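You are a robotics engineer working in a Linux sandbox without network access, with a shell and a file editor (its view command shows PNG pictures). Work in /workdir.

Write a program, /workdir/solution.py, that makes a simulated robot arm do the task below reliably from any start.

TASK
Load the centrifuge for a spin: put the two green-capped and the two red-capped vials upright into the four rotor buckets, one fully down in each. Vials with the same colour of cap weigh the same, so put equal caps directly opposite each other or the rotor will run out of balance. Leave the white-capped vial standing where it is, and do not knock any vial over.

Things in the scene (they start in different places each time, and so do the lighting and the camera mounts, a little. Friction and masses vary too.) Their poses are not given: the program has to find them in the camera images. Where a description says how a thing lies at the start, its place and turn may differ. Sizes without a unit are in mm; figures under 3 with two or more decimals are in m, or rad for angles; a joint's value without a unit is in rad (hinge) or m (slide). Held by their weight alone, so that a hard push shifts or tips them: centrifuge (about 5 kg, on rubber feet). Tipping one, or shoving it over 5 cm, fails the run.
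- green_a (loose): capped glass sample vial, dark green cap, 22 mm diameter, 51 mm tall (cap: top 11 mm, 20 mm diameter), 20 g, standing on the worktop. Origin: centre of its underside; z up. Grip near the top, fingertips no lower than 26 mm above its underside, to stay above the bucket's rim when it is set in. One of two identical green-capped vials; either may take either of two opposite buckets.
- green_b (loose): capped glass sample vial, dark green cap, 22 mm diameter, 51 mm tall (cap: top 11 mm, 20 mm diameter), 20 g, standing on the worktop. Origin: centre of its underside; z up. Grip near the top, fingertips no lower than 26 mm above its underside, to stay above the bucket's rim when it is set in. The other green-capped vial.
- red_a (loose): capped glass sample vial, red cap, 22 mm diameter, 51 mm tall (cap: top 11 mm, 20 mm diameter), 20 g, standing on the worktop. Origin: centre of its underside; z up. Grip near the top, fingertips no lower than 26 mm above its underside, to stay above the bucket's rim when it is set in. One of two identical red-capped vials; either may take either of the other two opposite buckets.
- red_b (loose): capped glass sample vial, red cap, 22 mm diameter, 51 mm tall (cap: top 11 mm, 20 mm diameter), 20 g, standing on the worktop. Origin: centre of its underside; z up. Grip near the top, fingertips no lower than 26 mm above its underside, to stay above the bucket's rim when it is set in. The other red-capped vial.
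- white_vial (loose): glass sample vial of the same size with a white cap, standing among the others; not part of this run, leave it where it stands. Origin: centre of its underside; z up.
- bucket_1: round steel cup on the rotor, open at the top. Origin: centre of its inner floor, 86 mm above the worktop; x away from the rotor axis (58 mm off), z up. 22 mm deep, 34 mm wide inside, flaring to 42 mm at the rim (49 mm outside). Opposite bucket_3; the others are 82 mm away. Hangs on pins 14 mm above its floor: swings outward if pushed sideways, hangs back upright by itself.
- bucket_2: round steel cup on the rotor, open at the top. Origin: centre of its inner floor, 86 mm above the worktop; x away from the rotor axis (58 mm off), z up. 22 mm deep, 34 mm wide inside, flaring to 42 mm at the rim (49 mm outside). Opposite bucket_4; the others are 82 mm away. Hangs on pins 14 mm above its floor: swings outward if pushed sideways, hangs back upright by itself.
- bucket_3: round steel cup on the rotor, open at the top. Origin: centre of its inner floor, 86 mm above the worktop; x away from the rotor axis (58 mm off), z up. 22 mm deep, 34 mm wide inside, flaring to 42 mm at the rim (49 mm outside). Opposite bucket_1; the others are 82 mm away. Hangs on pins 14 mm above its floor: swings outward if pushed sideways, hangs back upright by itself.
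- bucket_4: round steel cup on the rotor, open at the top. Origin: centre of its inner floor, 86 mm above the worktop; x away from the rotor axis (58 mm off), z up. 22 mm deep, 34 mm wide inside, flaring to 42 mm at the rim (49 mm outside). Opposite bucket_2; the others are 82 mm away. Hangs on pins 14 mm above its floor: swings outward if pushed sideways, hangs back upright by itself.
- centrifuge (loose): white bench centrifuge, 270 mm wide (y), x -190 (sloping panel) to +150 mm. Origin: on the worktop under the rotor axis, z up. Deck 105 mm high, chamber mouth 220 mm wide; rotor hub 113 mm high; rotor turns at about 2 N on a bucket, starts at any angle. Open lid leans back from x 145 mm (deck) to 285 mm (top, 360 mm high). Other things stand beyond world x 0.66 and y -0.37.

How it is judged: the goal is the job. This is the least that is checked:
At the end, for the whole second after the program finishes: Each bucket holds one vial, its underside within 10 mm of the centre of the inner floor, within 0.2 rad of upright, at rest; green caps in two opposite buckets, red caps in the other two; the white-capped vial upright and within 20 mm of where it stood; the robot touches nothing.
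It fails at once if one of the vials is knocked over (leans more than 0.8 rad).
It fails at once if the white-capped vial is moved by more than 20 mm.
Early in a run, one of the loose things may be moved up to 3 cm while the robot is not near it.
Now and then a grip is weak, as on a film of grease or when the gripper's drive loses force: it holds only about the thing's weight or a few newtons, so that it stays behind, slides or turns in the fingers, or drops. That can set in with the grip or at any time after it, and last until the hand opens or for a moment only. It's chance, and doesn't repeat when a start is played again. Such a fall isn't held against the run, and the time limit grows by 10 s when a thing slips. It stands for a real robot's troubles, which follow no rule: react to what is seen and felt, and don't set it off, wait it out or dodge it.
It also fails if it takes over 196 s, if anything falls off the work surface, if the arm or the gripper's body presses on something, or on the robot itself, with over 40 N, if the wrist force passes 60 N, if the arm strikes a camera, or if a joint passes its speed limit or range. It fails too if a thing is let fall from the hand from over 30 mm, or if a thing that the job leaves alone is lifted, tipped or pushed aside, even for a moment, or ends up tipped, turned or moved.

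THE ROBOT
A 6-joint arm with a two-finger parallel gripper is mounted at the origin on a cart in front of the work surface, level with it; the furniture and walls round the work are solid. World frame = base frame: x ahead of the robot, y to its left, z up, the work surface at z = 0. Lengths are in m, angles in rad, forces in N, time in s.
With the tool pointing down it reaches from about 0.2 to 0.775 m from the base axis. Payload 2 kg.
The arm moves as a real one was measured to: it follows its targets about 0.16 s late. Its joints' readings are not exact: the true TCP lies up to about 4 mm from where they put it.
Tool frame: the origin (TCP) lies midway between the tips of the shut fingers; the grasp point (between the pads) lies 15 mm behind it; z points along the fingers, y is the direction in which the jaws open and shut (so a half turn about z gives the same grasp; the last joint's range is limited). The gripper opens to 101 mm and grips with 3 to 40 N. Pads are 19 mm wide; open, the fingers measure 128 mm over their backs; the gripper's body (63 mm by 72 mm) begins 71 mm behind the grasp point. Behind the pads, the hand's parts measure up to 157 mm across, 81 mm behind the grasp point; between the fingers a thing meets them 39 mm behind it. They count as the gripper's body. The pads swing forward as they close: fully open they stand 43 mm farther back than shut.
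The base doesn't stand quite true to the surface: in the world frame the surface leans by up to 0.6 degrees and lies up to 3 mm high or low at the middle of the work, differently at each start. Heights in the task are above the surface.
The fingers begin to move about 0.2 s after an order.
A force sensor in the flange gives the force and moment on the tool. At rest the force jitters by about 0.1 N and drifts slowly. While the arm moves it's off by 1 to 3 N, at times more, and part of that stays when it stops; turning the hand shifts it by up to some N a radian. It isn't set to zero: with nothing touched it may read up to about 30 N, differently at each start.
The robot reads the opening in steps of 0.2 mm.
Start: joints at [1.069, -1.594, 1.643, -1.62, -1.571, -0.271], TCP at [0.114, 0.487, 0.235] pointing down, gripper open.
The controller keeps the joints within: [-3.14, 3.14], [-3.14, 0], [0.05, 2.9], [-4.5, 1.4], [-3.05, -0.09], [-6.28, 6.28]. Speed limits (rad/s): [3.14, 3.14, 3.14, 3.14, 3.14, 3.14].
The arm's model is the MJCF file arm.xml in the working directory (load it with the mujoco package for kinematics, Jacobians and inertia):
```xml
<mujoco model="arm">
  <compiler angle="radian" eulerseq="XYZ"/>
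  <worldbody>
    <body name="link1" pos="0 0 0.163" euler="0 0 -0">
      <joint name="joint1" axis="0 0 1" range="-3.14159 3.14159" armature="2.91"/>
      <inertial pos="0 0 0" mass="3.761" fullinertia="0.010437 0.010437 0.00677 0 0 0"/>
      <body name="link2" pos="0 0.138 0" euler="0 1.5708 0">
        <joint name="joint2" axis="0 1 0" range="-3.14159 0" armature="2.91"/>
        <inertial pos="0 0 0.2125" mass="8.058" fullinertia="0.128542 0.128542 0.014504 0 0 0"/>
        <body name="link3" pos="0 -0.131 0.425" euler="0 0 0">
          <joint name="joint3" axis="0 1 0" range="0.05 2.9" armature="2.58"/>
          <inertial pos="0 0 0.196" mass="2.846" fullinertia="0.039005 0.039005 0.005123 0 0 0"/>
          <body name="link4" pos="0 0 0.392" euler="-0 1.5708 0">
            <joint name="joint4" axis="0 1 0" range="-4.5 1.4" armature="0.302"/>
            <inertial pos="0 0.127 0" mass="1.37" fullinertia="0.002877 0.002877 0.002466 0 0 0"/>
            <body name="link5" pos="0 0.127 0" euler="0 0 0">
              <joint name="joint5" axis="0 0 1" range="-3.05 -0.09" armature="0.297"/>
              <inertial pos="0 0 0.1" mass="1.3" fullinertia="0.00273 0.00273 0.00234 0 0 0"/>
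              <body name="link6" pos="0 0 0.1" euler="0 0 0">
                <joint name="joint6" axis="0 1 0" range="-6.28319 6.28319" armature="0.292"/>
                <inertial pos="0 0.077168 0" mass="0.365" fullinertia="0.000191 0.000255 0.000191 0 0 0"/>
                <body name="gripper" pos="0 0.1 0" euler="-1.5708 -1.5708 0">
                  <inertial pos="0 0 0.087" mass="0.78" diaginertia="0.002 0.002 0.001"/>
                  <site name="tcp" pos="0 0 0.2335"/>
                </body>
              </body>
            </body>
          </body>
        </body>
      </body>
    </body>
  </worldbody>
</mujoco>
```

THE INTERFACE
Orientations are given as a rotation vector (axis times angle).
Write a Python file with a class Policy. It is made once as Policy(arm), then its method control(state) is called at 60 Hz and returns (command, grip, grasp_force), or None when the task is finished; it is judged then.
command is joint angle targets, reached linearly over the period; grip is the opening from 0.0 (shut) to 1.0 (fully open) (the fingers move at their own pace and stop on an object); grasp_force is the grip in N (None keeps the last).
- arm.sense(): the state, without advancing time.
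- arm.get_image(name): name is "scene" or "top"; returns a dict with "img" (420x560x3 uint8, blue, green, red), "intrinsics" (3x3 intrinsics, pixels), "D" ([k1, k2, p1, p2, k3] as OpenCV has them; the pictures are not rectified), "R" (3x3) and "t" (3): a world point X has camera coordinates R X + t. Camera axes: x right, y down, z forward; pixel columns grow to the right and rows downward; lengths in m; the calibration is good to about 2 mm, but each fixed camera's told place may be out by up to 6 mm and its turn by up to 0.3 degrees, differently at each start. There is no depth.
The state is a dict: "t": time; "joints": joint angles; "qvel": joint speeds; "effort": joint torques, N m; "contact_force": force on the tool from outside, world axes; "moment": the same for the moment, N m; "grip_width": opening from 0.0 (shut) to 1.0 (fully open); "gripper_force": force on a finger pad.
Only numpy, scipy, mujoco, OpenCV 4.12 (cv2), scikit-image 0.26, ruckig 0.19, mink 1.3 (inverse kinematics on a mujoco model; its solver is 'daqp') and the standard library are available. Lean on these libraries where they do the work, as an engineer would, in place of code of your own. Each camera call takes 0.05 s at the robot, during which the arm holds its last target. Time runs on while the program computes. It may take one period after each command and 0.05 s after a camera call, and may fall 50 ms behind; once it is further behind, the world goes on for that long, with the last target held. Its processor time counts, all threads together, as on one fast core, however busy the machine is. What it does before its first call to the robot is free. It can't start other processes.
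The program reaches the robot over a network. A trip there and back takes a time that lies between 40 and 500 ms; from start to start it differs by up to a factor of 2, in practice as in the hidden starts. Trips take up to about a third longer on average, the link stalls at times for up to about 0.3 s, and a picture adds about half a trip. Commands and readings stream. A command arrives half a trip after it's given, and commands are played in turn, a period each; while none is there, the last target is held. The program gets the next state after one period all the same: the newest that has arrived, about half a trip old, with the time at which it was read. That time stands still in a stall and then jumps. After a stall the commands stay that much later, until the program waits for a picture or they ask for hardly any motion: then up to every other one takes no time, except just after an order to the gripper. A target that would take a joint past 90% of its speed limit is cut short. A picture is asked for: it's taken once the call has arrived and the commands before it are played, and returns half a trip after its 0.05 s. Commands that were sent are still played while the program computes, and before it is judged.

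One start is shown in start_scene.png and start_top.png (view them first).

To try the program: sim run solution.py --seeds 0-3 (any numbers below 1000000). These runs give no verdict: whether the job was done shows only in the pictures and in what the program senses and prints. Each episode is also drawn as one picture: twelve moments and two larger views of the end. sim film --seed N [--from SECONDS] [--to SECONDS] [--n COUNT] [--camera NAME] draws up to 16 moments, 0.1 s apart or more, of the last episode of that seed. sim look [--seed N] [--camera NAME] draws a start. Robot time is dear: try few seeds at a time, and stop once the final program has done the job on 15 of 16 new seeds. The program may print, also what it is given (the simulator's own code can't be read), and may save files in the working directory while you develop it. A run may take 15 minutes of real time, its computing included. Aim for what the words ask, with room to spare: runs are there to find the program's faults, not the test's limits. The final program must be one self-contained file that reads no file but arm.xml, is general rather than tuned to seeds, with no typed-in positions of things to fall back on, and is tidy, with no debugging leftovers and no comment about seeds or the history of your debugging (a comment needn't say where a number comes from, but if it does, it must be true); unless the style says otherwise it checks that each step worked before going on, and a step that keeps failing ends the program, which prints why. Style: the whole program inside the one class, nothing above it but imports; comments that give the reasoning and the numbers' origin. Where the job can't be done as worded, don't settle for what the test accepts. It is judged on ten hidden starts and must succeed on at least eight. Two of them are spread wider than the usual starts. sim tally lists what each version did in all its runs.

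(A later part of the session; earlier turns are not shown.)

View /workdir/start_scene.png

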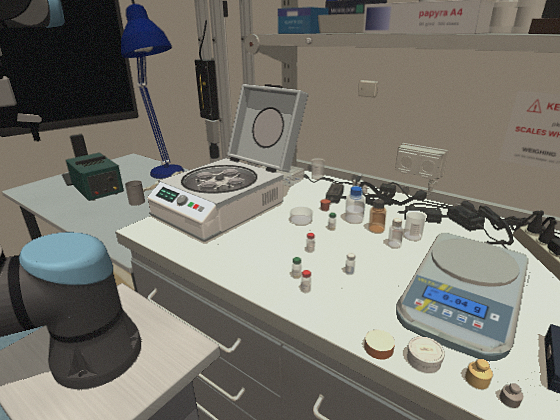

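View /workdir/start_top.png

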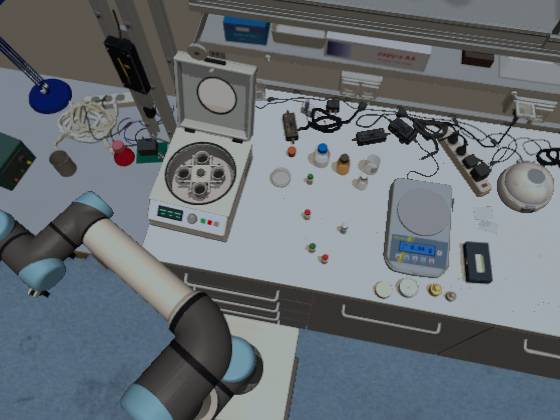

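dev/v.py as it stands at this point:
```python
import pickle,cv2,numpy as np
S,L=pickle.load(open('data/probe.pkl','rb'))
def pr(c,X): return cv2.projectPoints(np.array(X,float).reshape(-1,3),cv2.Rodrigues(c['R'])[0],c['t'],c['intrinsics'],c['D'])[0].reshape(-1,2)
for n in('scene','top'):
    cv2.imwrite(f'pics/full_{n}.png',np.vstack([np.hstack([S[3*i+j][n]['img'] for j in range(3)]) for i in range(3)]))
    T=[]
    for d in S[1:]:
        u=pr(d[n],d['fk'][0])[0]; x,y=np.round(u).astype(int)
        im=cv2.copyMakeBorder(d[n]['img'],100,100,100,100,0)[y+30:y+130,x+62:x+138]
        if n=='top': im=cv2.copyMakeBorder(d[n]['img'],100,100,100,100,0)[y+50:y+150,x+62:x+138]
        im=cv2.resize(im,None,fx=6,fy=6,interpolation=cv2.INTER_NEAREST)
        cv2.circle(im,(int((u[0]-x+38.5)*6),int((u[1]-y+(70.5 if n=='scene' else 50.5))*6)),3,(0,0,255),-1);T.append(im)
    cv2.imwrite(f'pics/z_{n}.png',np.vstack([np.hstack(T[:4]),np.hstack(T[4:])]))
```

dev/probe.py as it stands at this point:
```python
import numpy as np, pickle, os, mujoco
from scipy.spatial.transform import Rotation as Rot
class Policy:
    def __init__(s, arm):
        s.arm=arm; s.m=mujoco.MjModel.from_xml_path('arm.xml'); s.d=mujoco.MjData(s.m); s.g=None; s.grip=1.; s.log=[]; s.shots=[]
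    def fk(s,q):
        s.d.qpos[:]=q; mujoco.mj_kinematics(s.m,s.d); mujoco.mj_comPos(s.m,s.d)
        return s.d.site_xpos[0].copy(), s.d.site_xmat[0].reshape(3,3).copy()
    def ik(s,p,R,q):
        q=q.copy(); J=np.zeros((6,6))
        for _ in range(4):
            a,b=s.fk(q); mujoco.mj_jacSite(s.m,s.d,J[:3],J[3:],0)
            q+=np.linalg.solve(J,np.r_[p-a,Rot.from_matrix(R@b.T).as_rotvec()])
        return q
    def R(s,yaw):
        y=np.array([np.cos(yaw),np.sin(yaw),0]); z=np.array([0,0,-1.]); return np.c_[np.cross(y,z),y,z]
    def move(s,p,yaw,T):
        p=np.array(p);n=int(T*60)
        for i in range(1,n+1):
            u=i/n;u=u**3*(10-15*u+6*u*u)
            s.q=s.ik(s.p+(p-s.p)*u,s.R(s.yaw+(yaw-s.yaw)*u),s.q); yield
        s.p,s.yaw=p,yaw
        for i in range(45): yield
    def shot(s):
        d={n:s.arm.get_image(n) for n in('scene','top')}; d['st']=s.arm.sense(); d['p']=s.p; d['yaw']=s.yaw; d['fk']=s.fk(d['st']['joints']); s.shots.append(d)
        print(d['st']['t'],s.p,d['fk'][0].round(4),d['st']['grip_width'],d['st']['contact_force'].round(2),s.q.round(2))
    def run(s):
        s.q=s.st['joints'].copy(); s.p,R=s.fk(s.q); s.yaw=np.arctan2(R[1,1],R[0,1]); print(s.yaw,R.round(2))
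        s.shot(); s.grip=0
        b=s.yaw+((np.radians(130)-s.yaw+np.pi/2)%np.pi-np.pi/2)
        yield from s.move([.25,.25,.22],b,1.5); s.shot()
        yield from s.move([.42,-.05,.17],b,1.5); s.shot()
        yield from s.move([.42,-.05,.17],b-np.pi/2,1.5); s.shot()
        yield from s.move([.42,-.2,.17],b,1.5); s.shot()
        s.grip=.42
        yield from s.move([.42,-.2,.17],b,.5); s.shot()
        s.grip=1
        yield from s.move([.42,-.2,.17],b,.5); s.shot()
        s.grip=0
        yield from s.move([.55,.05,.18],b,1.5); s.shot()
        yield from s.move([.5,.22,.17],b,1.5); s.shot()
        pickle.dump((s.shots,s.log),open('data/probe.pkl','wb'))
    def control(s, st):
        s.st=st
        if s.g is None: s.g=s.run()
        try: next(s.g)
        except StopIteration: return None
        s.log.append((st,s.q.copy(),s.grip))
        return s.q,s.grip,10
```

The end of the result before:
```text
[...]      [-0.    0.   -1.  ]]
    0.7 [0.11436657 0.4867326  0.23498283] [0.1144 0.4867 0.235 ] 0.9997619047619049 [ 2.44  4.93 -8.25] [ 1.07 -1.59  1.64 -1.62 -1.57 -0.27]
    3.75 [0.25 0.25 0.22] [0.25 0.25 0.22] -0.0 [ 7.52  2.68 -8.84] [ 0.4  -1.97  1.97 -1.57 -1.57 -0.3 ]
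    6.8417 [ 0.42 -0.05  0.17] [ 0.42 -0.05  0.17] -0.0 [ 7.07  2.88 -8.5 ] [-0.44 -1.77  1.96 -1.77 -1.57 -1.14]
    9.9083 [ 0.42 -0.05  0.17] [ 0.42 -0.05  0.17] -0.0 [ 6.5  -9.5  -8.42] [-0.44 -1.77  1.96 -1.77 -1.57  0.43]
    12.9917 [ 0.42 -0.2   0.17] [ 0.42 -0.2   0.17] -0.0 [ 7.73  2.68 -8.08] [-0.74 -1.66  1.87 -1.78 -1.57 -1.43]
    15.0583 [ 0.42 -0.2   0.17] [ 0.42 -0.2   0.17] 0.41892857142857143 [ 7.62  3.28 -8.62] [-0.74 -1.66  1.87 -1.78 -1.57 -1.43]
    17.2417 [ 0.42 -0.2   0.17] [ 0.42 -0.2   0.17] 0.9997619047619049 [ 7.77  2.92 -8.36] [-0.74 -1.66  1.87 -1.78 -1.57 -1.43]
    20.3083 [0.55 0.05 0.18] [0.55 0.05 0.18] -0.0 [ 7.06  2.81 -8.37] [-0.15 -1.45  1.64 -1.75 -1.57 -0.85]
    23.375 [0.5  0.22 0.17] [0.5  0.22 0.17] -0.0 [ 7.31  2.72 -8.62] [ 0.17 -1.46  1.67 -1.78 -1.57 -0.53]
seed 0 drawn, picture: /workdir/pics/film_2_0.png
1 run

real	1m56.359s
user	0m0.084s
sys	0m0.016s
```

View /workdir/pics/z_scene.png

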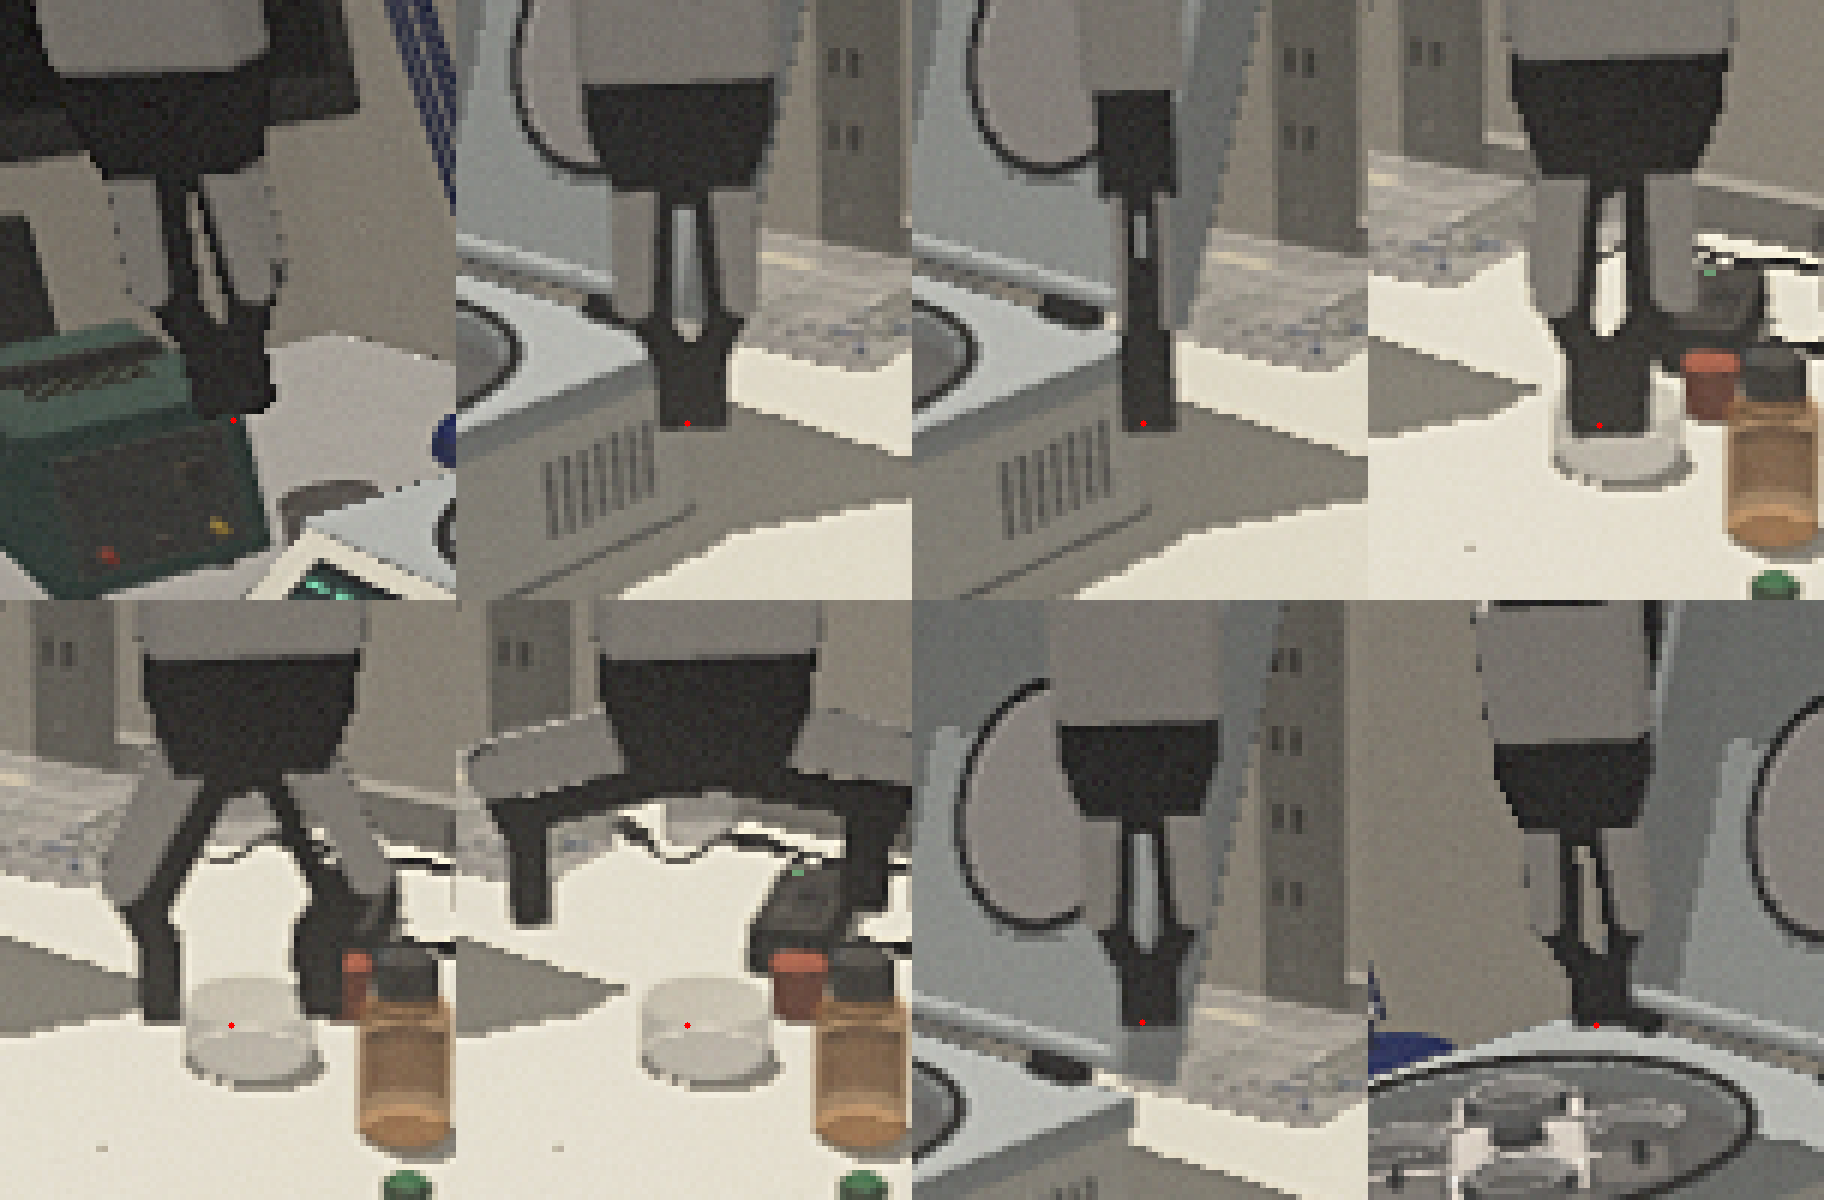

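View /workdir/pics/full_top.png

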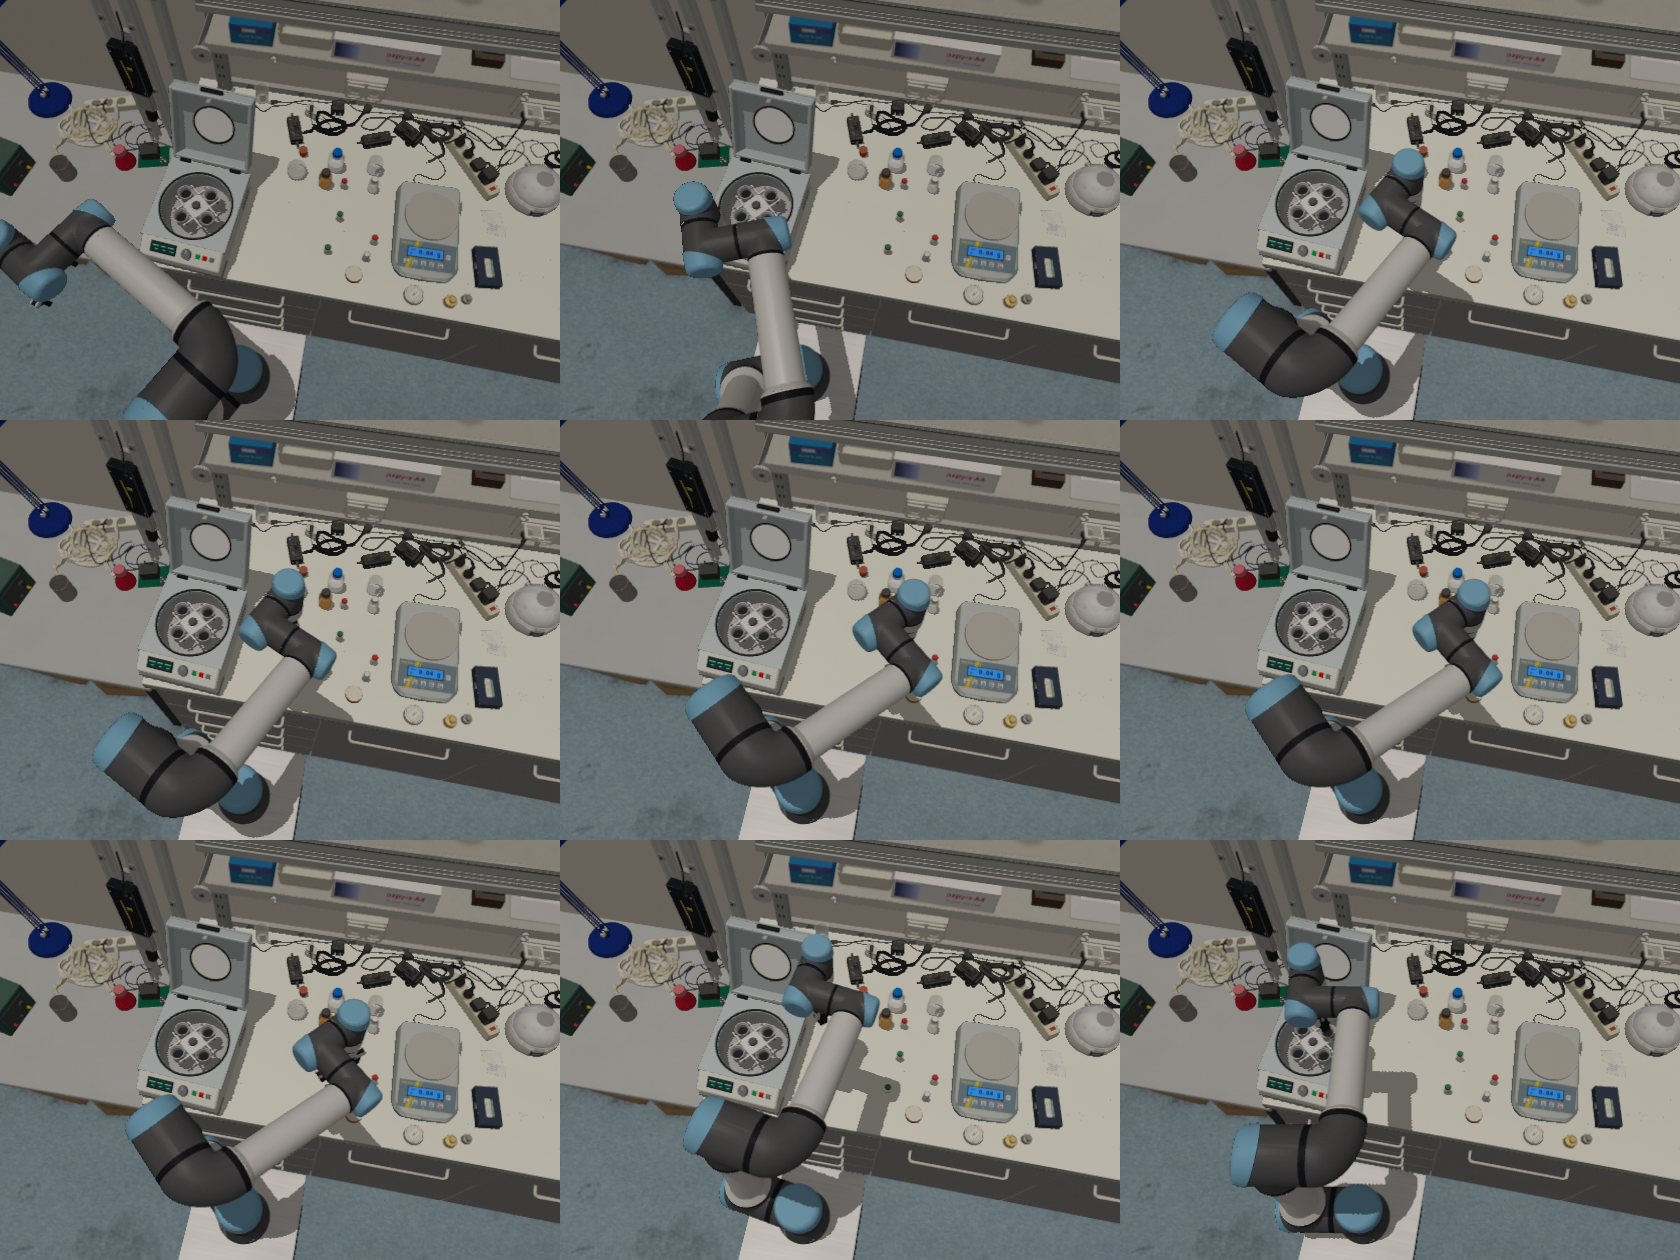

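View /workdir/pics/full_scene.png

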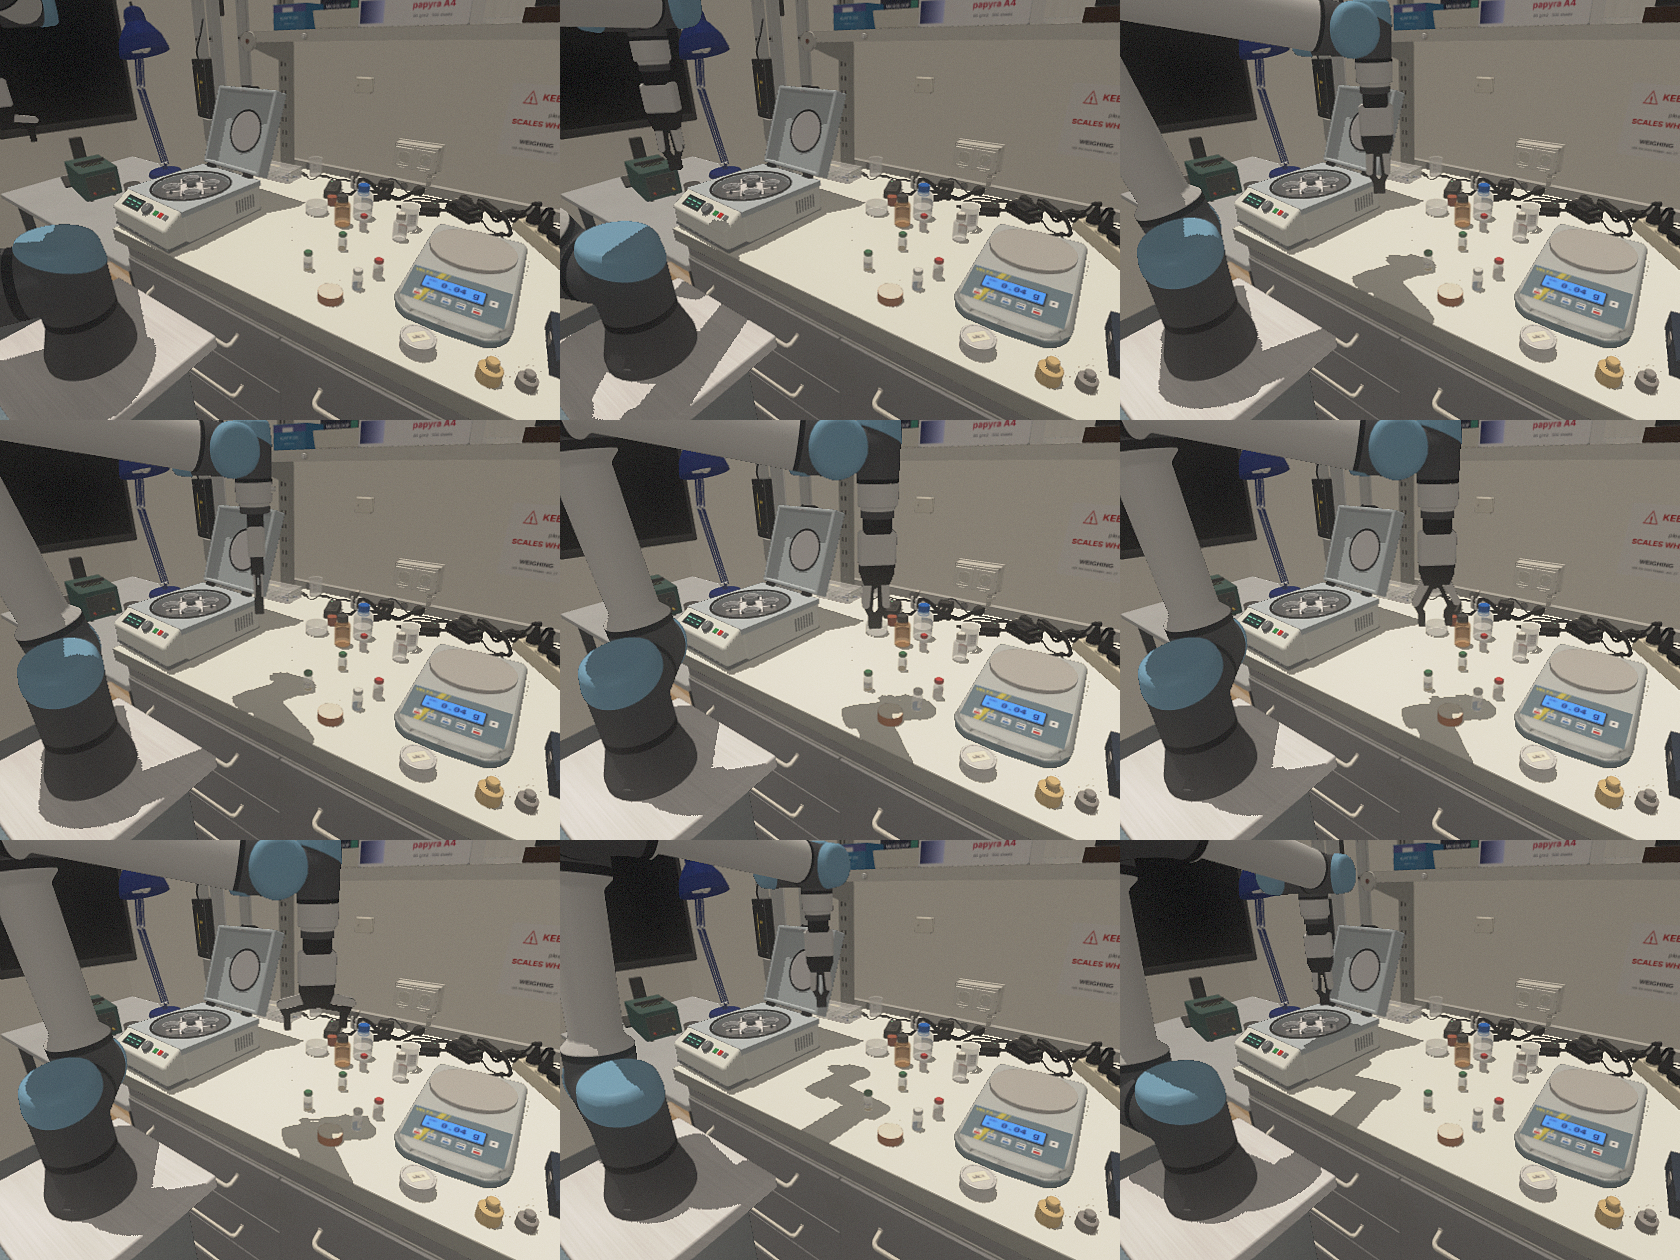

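```bash
cd /workdir; python - <<'E'
s=open('dev/probe.py').read()
a=s.index("        b=s.yaw+(("); b=s.index("    def control")
s=s[:a]+'''        s.shot(); s.tilt=0
        for p,tl,yw in [([.5,.2,.19],.6,0),([.5,.2,.19],.6,-1.57),([.55,0,.18],.6,-1.57),([.55,0,.18],.6,-.8),([.4,-.1,.17],.6,0),([.4,-.25,.17],.6,-1.57),([.58,-.25,.19],.6,-.8)]:
            p=np.array(p); az=np.arctan2(p[1],p[0]); R1=Rot.from_rotvec(tl*np.array([np.cos(az),np.sin(az),0])).as_matrix()@s.R(az+yw)
            p0,R0=s.fk(s.q); w=Rot.from_matrix(R1@R0.T).as_rotvec(); n=140 if len(s.shots)==2 else 100
            for i in range(1,n+1):
                u=i/n;u=u**3*(10-15*u+6*u*u); s.q=s.ik(p0+(p-p0)*u,Rot.from_rotvec(w*u).as_matrix()@R0,s.q); yield
            for i in range(30): yield
            s.p=p; s.shot()
        k=len([f for f in os.listdir('data') if f.startswith('tilt')])
        pickle.dump((s.shots,s.log),open('data/tilt%d_%d.pkl'%(k,s.shots[0]['top']['img'].sum()%1000),'wb'))
'''+s[b:]
open('dev/probe2.py','w').write(s)
E
time sim run dev/probe2.py --seeds 23-24; cat > dev/v.py <<'E'
import pickle,cv2,numpy as np,glob
def pr(c,X): return cv2.projectPoints(np.array(X,float).reshape(-1,3),cv2.Rodrigues(c['R'])[0],c['t'],c['intrinsics'],c['D'])[0].reshape(-1,2)
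rows=[]
for f in sorted(glob.glob('data/tilt*')):
  S,L=pickle.load(open(f,'rb'))
  for n in('scene','top'):
    T=[]
    for d in S[2:]:
        u=pr(d[n],d['fk'][0])[0]; x,y=np.round(u).astype(int)
        im=d[n]['img'][y-28:y+16,x-16:x+28]
        im=cv2.resize(im,None,fx=6,fy=6,interpolation=cv2.INTER_NEAREST)
        cv2.circle(im,(int((u[0]-x+16.5)*6),int((u[1]-y+28.5)*6)),3,(0,0,255),-1);T.append(im)
    rows.append(np.hstack(T))
cv2.imwrite(f'pics/a.png',np.vstack(rows))
E
python dev/v.py
```

View /workdir/pics/a.png

```text
seed 23: ran (25.26 s, 0.05 s of it while the program computed)
  peaks (forces smoothed over 0.04 s; joint_speed as a share of its limit): {'wrist_N': 0.69, 'joint_speed': 0.58}
  printed:
    -0.23078865365124301 [[ 0.23  0.97  0.  ]
     [ 0.97 -0.23  0.  ]
     [ 0.    0.   -1.  ]]
    0.7667 [0.11436469 0.48674119 0.23498993] [0.1144 0.4867 0.235 ] 0.9997619047619049 [-6.88  4.29 -0.63] [ 1.07 -1.59  1.64 -1.62 -1.57 -0.27]
    1.65 [0.11436469 0.48674119 0.23498993] [0.1144 0.4867 0.235 ] 0.9997619047619049 [-6.95  4.37 -0.7 ] [ 1.07 -1.59  1.64 -1.62 -1.57 -0.27]
    5.3583 [0.5  0.2  0.19] [0.5  0.2  0.19] -0.0 [-9.07  7.37  1.32] [-0.19 -1.39  1.6  -1.42 -1.08 -2.23]
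    8.4167 [0.5  0.2  0.19] [0.5  0.2  0.19] -0.0 [-8.8  -0.21 -3.71] [-0.19 -1.39  1.6  -1.42 -1.08 -0.66]
    11.5083 [0.55 0.   0.18] [0.55 0.   0.18] -0.0 [-9.76 -1.31 -3.72] [-0.56 -1.36  1.59 -1.45 -1.07 -0.65]
    14.5917 [0.55 0.   0.18] [0.55 0.   0.18] -0.0 [-7.06  1.32 -2.27] [-0.56 -1.36  1.59 -1.45 -1.07 -1.42]
    17.6583 [ 0.4  -0.1   0.17] [ 0.4  -0.1   0.17] -0.0 [-6.52  3.96  1.16] [-0.97 -1.66  1.92 -1.4  -1.14 -2.4 ]
    20.725 [ 0.4  -0.25  0.17] [ 0.4  -0.25  0.17] -0.0 [-12.61  -2.43  -3.55] [-1.21 -1.52  1.79 -1.45 -1.1  -0.74]
    23.7667 [ 0.58 -0.25  0.19] [ 0.58 -0.25  0.19] -0.0 [-8.1  -0.91 -1.95] [-0.9  -1.18  1.33 -1.41 -1.05 -1.35]
seed 24: ran (26.37 s)
  peaks (forces smoothed over 0.04 s; joint_speed as a share of its limit): {'wrist_N': 0.69, 'joint_speed': 0.58}
  printed:
    -0.23078865356065464 [[ 0.23  0.97  0.  ]
     [ 0.97 -0.23 -0.  ]
     [-0.    0.   -1.  ]]
    0.925 [0.11436861 0.48673631 0.23498873] [0.1144 0.4867 0.235 ] 0.9997619047619049 [-0.94 -1.12  2.03] [ 1.07 -1.59  1.64 -1.62 -1.57 -0.27]
    1.925 [0.11436861 0.48673631 0.23498873] [0.1144 0.4867 0.235 ] 0.9997619047619049 [-1.08 -1.14  2.26] [ 1.07 -1.59  1.64 -1.62 -1.57 -0.27]
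    5.7833 [0.5  0.2  0.19] [0.5  0.2  0.19] -0.0 [-1.01 -3.23  2.06] [-0.19 -1.39  1.6  -1.42 -1.08 -2.23]
    8.95 [0.5  0.2  0.19] [0.5  0.2  0.19] -0.0 [ 0.76 -0.31  3.35] [-0.19 -1.39  1.6  -1.42 -1.08 -0.66]
    12.175 [0.55 0.   0.18] [ 0.55 -0.    0.18] -0.0 [ 1.56 -0.13  3.81] [-0.56 -1.36  1.59 -1.45 -1.07 -0.65]
    15.3667 [0.55 0.   0.18] [ 0.55 -0.    0.18] -0.0 [ 0.05 -0.47  2.92] [-0.56 -1.36  1.59 -1.45 -1.07 -1.42]
    18.5333 [ 0.4  -0.1   0.17] [ 0.4  -0.1   0.17] -0.0 [-1.03 -1.32  1.8 ] [-0.97 -1.66  1.92 -1.4  -1.14 -2.4 ]
    21.7 [ 0.4  -0.25  0.17] [ 0.4  -0.25  0.17] -0.0 [ 2.34 -0.16  3.09] [-1.21 -1.52  1.79 -1.45 -1.1  -0.74]
    24.925 [ 0.58 -0.25  0.19] [ 0.58 -0.25  0.19] -0.0 [-0.17  0.09  2.69] [-0.9  -1.18  1.33 -1.41 -1.05 -1.35]
seed 23 drawn, picture: /workdir/pics/film_4_23.png
seed 24 drawn, picture: /workdir/pics/film_4_24.png
2 run

real	1m57.847s
user	0m0.022s
sys	0m0.026s
```

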